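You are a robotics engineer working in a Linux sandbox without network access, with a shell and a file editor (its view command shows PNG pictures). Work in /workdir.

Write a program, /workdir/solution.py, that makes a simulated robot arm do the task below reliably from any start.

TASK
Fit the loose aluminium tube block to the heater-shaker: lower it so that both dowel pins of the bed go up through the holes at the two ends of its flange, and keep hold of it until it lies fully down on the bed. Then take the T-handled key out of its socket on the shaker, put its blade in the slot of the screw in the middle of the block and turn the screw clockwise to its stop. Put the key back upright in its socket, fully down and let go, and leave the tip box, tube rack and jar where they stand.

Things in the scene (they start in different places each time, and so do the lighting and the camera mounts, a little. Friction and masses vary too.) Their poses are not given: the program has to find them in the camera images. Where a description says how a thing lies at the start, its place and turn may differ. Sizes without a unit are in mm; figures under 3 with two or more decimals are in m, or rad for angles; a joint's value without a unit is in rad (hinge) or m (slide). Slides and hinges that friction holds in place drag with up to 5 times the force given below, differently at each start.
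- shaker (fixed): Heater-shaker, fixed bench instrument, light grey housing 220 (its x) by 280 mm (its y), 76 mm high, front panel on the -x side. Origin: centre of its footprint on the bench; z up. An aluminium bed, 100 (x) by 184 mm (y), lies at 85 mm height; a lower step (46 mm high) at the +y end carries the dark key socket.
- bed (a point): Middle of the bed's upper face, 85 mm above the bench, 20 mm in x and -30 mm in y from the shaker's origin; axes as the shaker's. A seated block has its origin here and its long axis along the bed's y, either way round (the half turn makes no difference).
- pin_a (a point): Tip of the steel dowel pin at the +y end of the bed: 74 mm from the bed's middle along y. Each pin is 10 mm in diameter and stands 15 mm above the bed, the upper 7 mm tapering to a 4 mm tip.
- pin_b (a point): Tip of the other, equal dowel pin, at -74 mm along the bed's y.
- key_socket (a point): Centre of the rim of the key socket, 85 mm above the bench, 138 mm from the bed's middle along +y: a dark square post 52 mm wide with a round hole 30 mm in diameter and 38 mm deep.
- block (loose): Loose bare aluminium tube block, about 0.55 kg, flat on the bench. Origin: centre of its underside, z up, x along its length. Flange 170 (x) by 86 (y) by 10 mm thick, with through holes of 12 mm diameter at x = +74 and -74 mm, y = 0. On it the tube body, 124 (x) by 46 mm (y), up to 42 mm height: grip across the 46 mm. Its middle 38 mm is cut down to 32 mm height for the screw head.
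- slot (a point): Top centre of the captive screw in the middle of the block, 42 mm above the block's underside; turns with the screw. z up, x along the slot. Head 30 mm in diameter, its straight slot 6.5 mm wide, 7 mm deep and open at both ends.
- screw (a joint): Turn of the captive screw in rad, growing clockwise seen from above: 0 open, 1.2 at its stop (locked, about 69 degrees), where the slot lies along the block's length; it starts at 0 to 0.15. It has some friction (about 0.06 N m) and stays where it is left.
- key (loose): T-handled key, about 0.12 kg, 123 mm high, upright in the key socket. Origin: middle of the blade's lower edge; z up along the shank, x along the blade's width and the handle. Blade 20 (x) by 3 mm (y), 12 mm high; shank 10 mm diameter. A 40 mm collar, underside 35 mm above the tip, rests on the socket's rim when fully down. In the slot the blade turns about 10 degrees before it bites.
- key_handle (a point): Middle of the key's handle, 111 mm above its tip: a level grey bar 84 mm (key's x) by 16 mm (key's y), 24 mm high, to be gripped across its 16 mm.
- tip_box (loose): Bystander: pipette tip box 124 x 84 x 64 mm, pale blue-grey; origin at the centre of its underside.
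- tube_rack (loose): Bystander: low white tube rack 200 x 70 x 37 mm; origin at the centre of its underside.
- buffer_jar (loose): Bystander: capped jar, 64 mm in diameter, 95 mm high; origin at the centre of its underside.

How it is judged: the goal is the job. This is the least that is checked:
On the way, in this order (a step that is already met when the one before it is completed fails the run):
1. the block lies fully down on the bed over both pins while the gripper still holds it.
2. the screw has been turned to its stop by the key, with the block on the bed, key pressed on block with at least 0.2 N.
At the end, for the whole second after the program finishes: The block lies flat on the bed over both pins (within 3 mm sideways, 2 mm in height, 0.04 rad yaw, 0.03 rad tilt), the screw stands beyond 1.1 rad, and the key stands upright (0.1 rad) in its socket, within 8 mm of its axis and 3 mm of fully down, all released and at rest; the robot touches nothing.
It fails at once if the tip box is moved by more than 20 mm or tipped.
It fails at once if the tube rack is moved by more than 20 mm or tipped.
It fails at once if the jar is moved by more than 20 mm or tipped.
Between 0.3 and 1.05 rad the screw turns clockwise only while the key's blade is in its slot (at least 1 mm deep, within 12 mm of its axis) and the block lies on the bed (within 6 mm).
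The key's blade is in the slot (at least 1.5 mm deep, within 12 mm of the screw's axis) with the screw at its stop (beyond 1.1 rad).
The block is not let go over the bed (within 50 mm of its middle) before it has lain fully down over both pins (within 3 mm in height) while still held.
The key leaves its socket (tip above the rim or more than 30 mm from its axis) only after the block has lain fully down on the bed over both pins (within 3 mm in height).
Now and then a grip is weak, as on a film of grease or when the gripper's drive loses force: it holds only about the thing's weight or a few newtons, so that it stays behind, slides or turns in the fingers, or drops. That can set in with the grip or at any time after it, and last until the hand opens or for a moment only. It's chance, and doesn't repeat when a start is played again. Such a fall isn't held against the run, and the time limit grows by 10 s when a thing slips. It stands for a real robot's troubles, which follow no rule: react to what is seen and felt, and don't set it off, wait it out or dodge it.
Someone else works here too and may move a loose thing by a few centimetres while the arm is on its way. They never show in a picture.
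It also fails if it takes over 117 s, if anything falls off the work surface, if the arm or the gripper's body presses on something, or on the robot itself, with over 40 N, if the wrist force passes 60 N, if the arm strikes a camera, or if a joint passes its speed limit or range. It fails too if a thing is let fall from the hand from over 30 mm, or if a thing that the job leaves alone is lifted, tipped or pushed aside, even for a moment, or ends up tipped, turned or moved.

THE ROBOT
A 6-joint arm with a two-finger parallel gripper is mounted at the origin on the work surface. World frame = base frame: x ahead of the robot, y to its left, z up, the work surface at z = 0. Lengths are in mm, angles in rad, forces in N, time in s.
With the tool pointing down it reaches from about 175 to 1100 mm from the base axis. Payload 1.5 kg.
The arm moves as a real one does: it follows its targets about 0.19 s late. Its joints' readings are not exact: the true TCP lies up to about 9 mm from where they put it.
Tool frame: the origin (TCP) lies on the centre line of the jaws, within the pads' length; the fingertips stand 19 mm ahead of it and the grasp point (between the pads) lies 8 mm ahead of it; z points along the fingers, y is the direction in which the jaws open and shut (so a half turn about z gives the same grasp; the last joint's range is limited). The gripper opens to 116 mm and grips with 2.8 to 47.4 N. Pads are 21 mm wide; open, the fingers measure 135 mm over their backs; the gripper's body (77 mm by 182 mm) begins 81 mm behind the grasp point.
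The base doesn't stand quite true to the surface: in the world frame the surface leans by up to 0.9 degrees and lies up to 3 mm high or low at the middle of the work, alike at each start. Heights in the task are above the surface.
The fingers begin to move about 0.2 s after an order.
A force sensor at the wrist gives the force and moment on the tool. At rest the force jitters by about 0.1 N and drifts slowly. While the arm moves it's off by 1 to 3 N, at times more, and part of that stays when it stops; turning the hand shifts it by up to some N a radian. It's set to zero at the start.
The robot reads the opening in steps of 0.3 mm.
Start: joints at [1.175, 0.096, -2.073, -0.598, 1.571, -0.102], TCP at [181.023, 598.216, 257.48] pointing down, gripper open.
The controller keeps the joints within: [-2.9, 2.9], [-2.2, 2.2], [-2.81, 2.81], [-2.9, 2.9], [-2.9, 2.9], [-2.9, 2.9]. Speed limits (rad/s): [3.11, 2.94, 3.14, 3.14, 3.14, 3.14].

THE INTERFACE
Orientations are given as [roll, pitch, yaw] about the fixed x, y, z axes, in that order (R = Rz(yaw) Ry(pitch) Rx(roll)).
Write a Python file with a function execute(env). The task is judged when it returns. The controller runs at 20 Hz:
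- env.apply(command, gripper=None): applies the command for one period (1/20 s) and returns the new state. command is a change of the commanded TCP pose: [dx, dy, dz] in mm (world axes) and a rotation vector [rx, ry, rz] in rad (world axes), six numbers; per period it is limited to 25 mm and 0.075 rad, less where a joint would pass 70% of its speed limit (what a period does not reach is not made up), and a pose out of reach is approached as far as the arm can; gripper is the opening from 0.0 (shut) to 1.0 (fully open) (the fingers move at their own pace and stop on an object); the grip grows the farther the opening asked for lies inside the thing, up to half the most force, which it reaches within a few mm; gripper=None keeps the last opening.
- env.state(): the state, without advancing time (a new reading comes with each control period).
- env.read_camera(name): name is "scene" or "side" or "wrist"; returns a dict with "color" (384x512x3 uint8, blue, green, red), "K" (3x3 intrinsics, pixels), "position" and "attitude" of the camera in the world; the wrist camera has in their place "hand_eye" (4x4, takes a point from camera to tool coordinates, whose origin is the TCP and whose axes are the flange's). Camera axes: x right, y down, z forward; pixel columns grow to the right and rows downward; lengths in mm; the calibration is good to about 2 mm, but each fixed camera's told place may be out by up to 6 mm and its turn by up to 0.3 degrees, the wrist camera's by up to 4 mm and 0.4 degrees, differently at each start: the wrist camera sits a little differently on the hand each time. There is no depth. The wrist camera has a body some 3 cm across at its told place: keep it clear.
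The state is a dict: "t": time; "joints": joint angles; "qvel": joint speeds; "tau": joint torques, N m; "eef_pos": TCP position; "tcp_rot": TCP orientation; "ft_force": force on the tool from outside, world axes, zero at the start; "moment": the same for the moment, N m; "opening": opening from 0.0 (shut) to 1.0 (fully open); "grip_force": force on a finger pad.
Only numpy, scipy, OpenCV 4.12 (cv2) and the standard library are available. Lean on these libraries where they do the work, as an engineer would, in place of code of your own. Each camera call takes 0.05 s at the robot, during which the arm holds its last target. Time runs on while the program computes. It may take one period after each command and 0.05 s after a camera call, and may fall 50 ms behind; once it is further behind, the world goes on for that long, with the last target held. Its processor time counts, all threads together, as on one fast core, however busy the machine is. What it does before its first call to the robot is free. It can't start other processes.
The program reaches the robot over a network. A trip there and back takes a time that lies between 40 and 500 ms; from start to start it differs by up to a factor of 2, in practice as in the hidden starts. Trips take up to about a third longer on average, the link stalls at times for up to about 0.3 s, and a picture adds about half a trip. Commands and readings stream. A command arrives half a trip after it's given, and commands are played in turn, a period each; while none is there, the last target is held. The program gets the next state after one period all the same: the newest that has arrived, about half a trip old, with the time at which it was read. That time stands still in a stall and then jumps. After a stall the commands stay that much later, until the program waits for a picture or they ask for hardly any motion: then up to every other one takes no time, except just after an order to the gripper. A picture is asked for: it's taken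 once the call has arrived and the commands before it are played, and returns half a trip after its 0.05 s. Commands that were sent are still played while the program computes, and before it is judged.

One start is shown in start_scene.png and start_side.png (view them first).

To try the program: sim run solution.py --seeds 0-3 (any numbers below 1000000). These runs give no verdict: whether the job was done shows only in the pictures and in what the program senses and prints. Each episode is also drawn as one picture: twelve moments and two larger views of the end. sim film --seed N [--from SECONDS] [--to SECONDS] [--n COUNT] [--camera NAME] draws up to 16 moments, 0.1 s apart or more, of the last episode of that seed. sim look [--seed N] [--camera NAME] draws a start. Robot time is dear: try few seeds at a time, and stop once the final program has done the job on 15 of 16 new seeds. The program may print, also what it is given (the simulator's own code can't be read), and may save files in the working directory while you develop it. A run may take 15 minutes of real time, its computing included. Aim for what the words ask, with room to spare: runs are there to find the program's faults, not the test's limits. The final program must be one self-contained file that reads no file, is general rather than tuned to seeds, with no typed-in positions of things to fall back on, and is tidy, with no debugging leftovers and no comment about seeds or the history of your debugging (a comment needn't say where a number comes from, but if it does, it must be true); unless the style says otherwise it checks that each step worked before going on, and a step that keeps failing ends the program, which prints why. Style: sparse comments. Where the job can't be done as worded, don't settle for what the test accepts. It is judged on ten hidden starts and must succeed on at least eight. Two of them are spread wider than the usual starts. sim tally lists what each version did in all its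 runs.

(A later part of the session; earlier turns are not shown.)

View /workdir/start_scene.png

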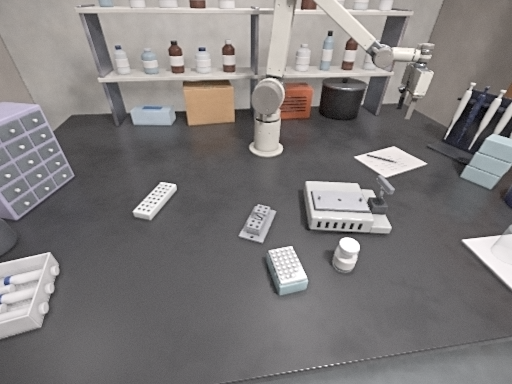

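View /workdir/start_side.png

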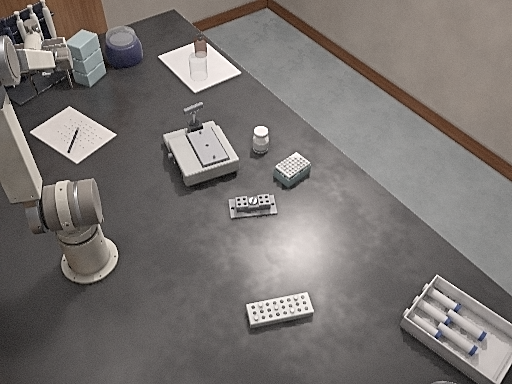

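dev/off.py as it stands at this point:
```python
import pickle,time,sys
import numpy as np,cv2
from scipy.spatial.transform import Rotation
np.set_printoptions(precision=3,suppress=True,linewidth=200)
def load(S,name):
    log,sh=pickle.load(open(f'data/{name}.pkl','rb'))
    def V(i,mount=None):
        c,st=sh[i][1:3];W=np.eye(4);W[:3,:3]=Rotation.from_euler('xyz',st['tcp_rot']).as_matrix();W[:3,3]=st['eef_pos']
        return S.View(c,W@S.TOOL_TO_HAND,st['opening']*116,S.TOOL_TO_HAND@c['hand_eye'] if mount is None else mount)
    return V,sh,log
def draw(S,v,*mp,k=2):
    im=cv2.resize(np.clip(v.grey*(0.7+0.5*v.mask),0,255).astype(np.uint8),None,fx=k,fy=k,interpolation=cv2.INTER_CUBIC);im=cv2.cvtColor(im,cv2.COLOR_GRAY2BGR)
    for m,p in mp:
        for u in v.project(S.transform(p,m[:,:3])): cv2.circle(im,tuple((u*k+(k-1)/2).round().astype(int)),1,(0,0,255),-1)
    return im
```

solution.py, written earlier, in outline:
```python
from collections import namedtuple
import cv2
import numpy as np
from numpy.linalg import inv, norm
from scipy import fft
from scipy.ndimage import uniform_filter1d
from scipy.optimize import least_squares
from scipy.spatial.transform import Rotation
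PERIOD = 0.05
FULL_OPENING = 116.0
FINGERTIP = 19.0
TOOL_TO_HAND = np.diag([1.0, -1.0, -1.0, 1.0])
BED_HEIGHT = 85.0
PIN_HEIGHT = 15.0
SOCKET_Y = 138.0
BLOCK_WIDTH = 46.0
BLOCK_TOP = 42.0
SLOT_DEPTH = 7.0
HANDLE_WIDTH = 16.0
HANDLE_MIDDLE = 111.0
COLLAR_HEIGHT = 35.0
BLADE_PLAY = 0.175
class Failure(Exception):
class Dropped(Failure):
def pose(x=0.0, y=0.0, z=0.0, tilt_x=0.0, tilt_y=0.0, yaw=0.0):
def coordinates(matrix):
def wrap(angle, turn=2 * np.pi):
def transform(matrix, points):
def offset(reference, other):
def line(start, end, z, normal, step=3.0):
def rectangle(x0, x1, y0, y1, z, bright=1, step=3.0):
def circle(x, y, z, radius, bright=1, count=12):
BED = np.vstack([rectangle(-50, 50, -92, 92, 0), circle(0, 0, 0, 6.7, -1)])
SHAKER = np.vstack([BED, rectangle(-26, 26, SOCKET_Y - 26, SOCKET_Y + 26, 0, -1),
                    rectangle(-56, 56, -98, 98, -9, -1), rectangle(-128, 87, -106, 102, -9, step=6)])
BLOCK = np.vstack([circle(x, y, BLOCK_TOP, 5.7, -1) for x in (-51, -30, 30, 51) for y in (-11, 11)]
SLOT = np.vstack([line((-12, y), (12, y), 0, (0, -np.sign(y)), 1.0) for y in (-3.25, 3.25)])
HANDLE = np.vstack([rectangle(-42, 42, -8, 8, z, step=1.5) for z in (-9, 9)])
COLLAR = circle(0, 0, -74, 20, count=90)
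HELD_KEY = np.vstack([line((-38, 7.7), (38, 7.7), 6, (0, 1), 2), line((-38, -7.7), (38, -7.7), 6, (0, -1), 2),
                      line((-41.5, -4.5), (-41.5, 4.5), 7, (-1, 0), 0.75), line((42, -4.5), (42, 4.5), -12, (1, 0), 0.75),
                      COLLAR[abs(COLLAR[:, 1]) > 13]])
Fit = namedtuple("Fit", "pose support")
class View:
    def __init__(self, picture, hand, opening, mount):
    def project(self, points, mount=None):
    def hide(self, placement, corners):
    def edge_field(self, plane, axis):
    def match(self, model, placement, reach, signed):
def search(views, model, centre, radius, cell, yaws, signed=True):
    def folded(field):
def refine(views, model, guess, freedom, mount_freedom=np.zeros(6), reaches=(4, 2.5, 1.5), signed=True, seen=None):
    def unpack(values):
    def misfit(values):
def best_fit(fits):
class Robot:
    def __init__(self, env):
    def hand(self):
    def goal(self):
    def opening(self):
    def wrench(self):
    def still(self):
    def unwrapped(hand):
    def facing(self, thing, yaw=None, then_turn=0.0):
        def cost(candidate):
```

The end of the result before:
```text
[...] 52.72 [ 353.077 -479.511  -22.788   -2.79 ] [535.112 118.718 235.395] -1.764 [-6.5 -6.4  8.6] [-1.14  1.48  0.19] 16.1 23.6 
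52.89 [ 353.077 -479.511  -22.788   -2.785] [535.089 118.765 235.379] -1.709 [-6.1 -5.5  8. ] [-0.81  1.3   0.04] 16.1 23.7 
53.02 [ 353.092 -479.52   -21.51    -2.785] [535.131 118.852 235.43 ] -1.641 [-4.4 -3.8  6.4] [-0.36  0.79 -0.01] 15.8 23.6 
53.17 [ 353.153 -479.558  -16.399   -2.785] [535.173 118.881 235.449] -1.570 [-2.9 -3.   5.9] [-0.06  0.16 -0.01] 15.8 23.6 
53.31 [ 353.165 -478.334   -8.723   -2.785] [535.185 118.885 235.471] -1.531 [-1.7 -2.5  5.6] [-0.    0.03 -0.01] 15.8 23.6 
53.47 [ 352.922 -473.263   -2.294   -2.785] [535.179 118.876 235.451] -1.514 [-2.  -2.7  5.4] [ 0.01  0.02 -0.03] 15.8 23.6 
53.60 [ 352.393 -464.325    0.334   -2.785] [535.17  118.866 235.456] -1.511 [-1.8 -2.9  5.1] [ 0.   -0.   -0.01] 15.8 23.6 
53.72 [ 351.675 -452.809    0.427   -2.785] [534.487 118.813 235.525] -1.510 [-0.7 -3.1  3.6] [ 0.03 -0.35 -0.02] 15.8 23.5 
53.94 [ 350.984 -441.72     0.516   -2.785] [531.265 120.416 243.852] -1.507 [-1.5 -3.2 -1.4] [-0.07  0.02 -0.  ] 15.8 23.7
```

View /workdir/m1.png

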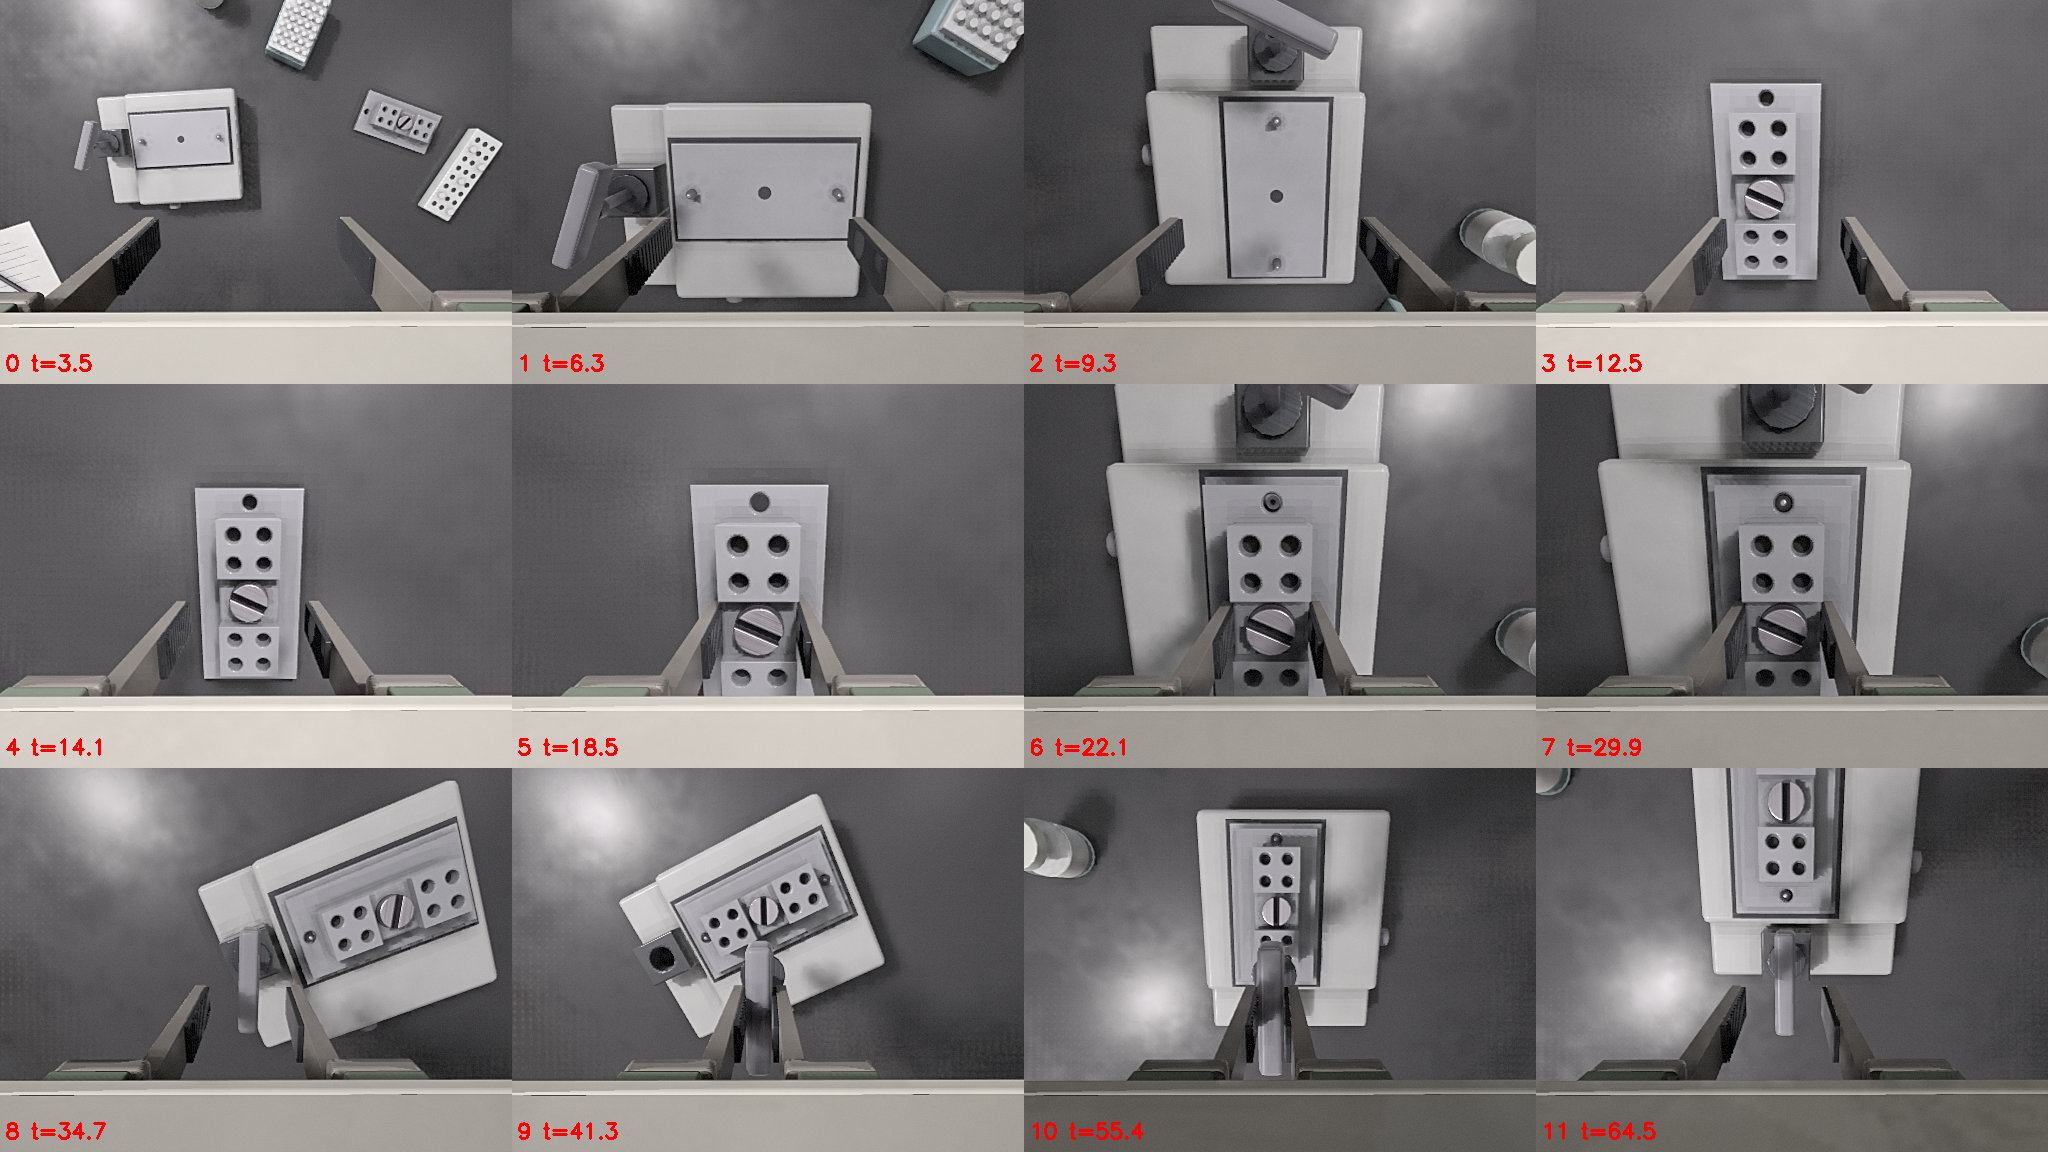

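```bash
cd /workdir; cat > dev/t7.py <<'E'
from off import *
sys.path.insert(0,'.')
import solution as S
from solution import *
M={'r_78479':([3.575,-2.412,0,0,.001,0],[8,9]),'r_72546':([-0.087,-4.328,0,0,-.003,0],[9,10]),'r_78659':([.402,-.838,0,.002,0,0],[9,10])}
o=[]
for n,(d,ii) in M.items():
    V,sh,_=load(S,n);m=V(0).mount@pose(*d)
    for i in ii:
        v=V(i,m)
        f=refine([v],HELD_KEY,v.hand@pose(z=-7),[3,.7,3,.004,.03,.003],reaches=(3,2,1.5),signed=False);print(n,i,offset(v.hand,f.pose),f.support)
        u=v.project(f.pose[None,:3,3])[0,0]
        a=draw(S,v,(HELD_KEY,f.pose),k=5)[750:1600,int(u*5)-160:int(u*5)+160];b=draw(S,v,k=5)[750:1600,int(u*5)-160:int(u*5)+160]
        o.append(np.vstack([a,b]))
cv2.imwrite('m1.png',np.hstack(o))
E
OMP_NUM_THREADS=1 python3 dev/t7.py
```

View /workdir/m1.png

```text
r_78479 8 [-0.94  -0.472 -8.735  0.001 -0.01  -0.002] 0.7785087719298245
r_78479 9 [-0.235 -1.393 -5.545  0.002 -0.011  0.   ] 0.5043859649122807
r_72546 9 [ 0.905  0.472 -4.418 -0.003 -0.003 -0.002] 0.5592105263157895
r_72546 10 [ 0.432  0.336 -7.831 -0.002 -0.006 -0.002] 0.8333333333333333
r_78659 9 [ 1.369  0.191 -6.602 -0.006  0.035 -0.001] 0.5701754385964912
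r_78659 10 [ 0.655  0.294 -8.253 -0.003  0.038  0.001] 0.5482456140350876
```

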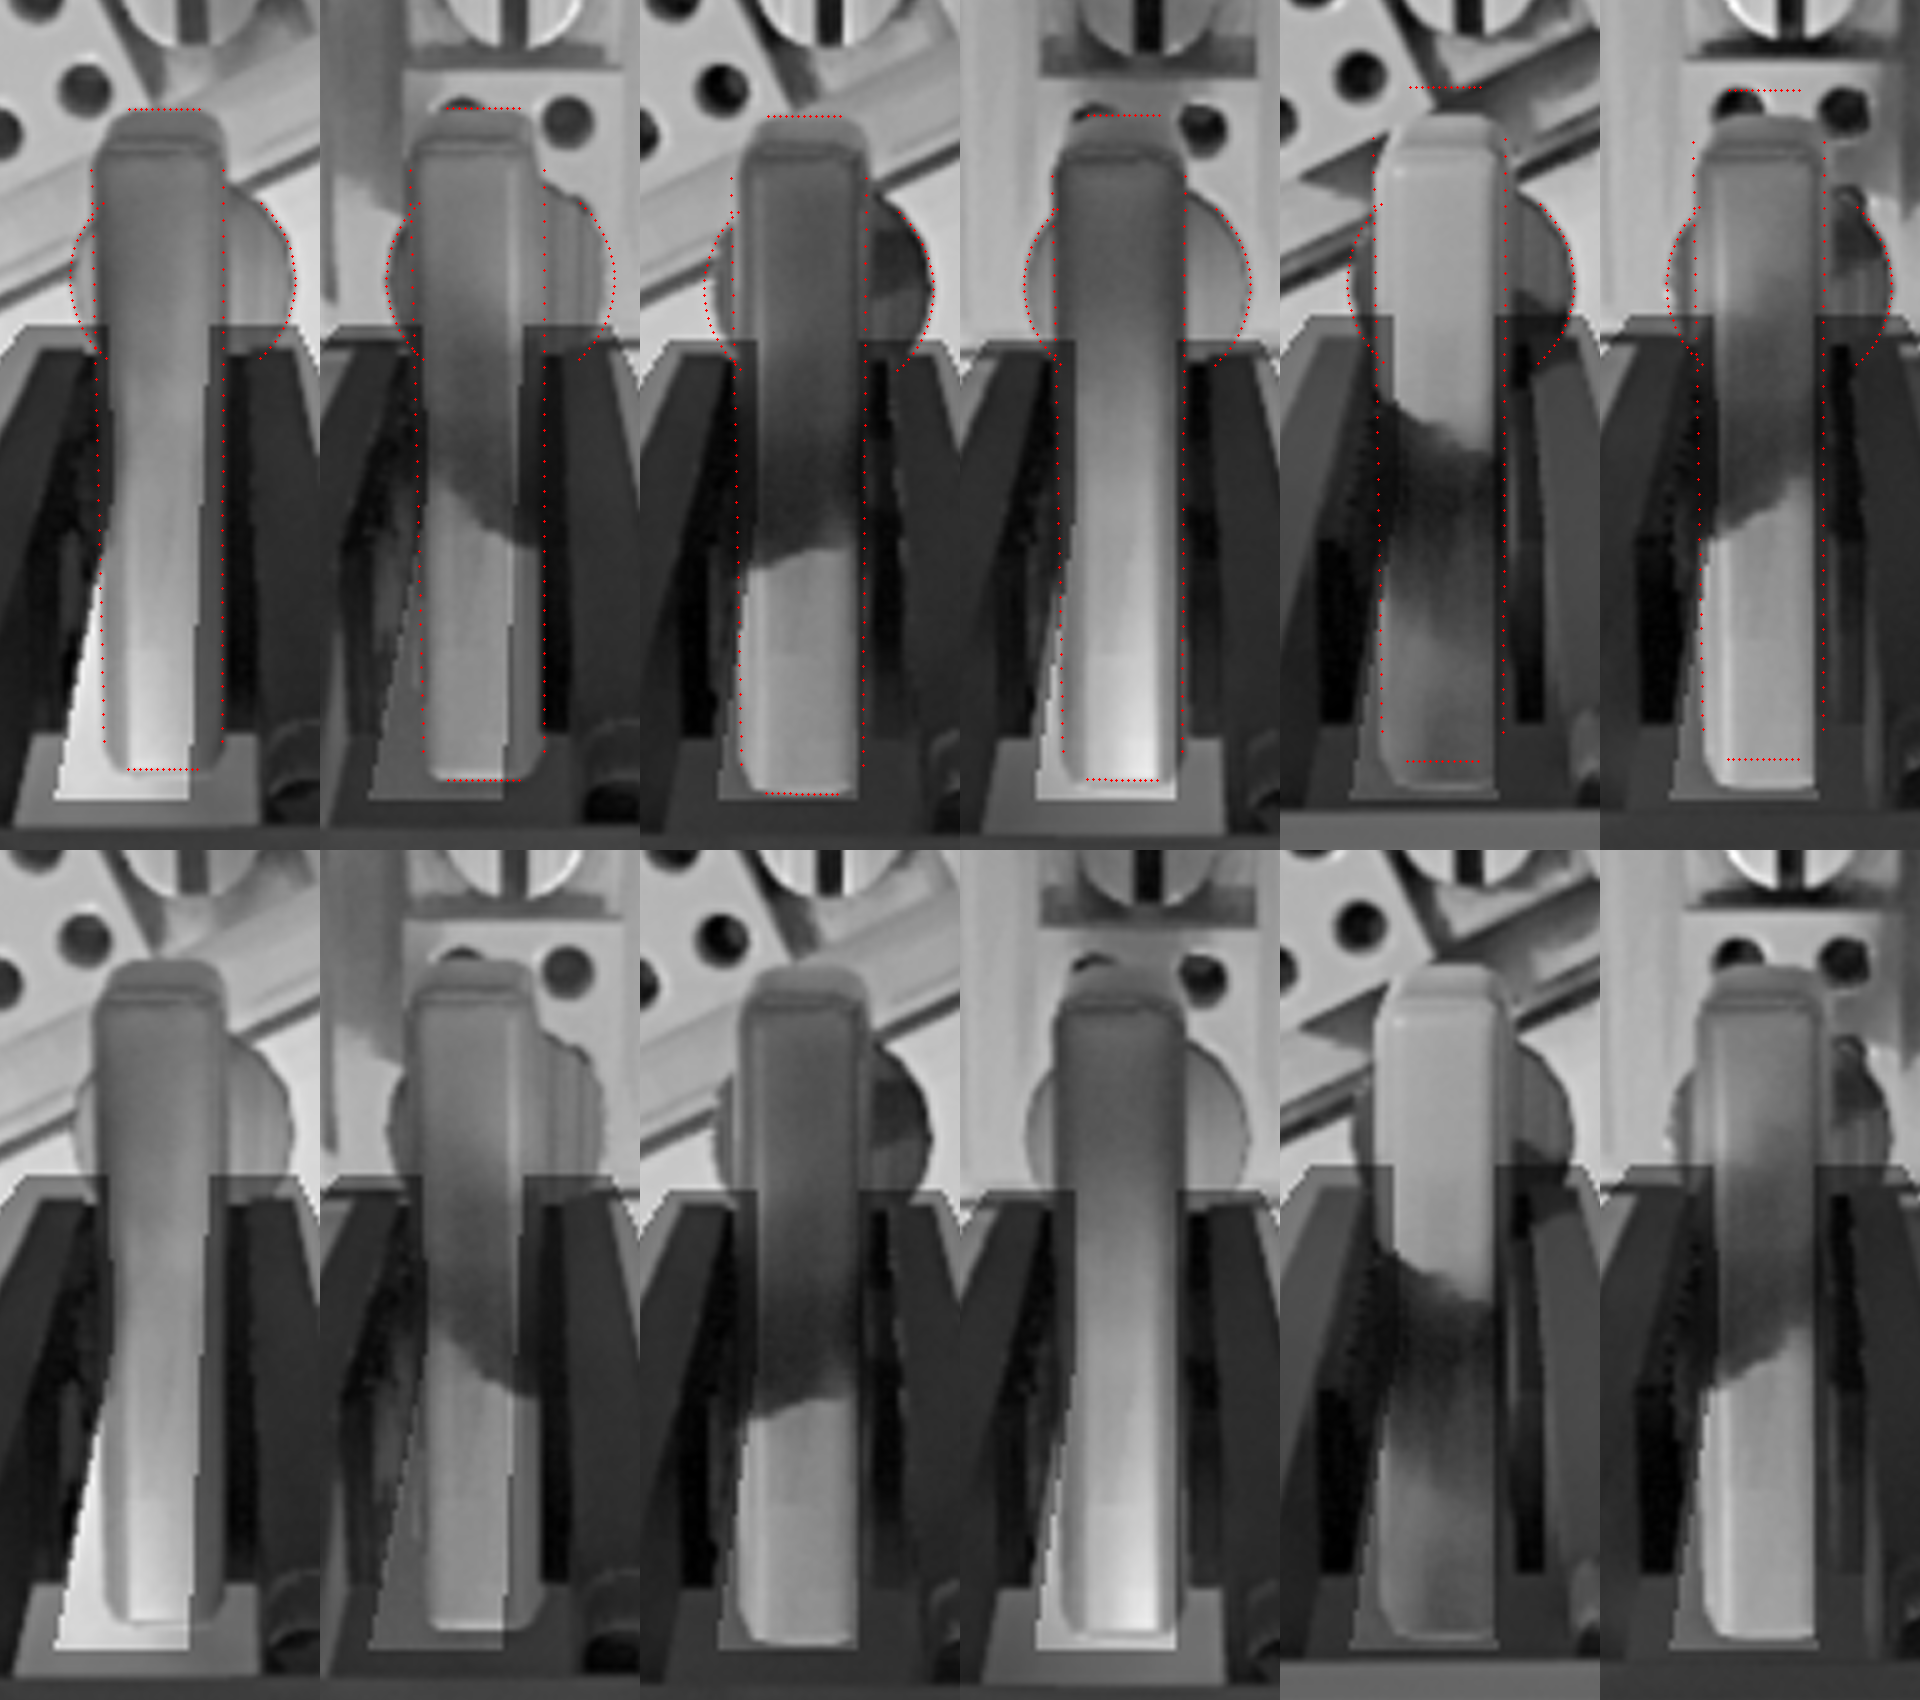

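```bash
cd /workdir; cat > dev/t8.py <<'E'
from off import *
sys.path.insert(0,'.')
import solution as S
from solution import *
for n in ['r_78479','r_72546','r_78659']:
    V,sh,log=load(S,n);c=np.cumsum([l[0] for l in log],0)
    print(n,log[0][2]['eef_pos'],log[0][2]['tcp_rot'])
    for s in sh: print('  %.1f'%s[2]['t'],s[2]['eef_pos']-c[s[3]-1,:3]-[181.023,598.216,257.48],abs(s[2]['qvel']).max().round(4))
M={'r_78479':([3.575,-2.412,0,0,.001,0],[8,9],-1),'r_72546':([-0.087,-4.328,0,0,-.003,0],[9,10],.5),'r_78659':([.402,-.838,0,.002,0,0],[9,10],-2.5)}
for n,(d,ii,x) in M.items():
    V,sh,_=load(S,n);m=V(0).mount@pose(*d)
    for i in ii:
        v=V(i,m);g=v.hand@pose(x,0,-7);v.mask[300:314,235:265]=1
        col=COLLAR[abs(COLLAR[:,1])>14]
        r=[]
        for rad in (19,19.5,20):
            cc=circle(0,0,-74,rad,count=90);cc=cc[abs(cc[:,1])>14]
            f=refine([v],cc,g,[3,3,0,0,0,0],reaches=(2,1.5),signed=False);r.append(np.r_[offset(v.hand,f.pose)[:2],f.support*.6*len(cc)/len(cc)])
        e=[offset(v.hand,refine([v],mm,g,[3,0,0,0,0,0],reaches=(2,1.5),signed=False).pose)[0] for mm in (line((-41.5,-4),(-41.5,4),7,(-1,0),.5),line((42,-4),(42,4),-12,(1,0),.5))]
        s=[offset(v.hand,refine([v],line((15,y),(36,y),6,(0,np.sign(y)),.5),g,[0,3,0,0,0,0],reaches=(2,1.5),signed=False).pose)[1] for y in (7.7,-7.7)]
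        print(n,i,*r,np.array(e),np.array(s))
E
OMP_NUM_THREADS=1 python3 dev/t8.py
```

```text
r_78479 [180.847 597.802 256.68 ] [-3.141  0.002  1.277]
  3.4 [-0.171  0.345 -0.094] 0.0035
  6.3 [-0.255 -0.281 -0.071] 0.0049
  9.0 [ 0.047 -0.005  0.037] 0.003
  12.7 [ 0.22  -0.092  0.403] 0.0041
  16.8 [ 0.67  -0.724  0.508] 0.0025
  20.5 [-0.195 -0.368  0.031] 0.0044
  27.6 [1.167 0.438 0.567] 0.0012
  31.8 [-0.572 -0.442 -0.435] 0.0031
  38.0 [-0.032  0.165 -0.036] 0.0011
  49.8 [ 0.101 -0.099  1.   ] 0.0018
  58.0 [-0.142  0.095 -0.186] 0.0067
r_72546 [180.837 597.807 256.684] [-3.141  0.002  1.277]
  3.5 [-0.203  0.347 -0.127] 0.0045
  6.2 [ 0.222 -0.249  0.654] 0.0083
  9.2 [-0.001 -0.019 -0.016] 0.0041
  11.9 [-0.568  0.102 -0.034] 0.0074
  13.4 [-0.276  0.119 -0.054] 0.0027
  17.7 [0.126 0.097 0.004] 0.0015
  20.7 [-0.151 -0.3    0.073] 0.005
  28.4 [0.821 0.099 0.743] 0.0013
  33.1 [-0.064 -0.26   0.074] 0.0048
  39.5 [ 0.121  0.277 -0.075] 0.0041
  53.4 [-0.08  -0.102 -0.044] 0.0035
  62.1 [-0.201  0.359 -0.133] 0.0082
r_78659 [180.835 597.8   256.676] [-3.141  0.002  1.277]
  3.5 [-0.173  0.331 -0.109] 0.0042
  6.3 [ 0.112 -0.153  0.301] 0.0054
  9.3 [-0.001 -0.006 -0.004] 0.0019
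  12.5 [-0.045  0.087  0.134] 0.0028
  14.1 [-0.07  -0.055 -0.231] 0.0014
  18.5 [-0.071  0.44  -0.208] 0.0042
  22.1 [-0.04  -0.18   0.019] 0.0046
  29.9 [0.692 0.132 0.766] 0.0012
  34.7 [-0.196 -0.116 -0.147] 0.0029
  41.3 [ 0.01   0.123 -0.018] 0.0023
  55.4 [-0.024 -0.091 -0.028] 0.0018
  64.5 [-0.018 -0.023 -0.075] 0.0025
r_78479 8 [ 1.561 -0.547  0.353] [ 0.607 -0.513  0.565] [-0.017 -0.381  0.544] [ 0.487 -0.608] [-0.725 -0.023]
r_78479 9 [ 1.222 -0.419  0.424] [ 0.796 -0.576  0.494] [ 0.104 -0.956  0.337] [-1.031 -0.391] [-0.254 -0.143]
r_72546 9 [ 1.814 -0.286  0.5  ] [ 1.164 -0.196  0.566] [0.715 0.116 0.424] [-1.039  0.531] [ 0.68  -0.243]
r_72546 10 [2.73  0.072 0.284] [1.761 0.168 0.533] [0.882 0.159 0.6  ] [1.205 0.576] [0.421 0.122]
r_78659 9 [-1.156 -1.228  0.34 ] [-1.386 -0.716  0.5  ] [-1.792 -0.449  0.536] [-3.896 -2.446] [0.213 0.101]
r_78659 10 [ 0.023 -0.04   0.469] [-0.985 -0.12   0.56 ] [-2.088  0.008  0.536] [-3.685 -2.475] [ 0.432 -0.617]
```

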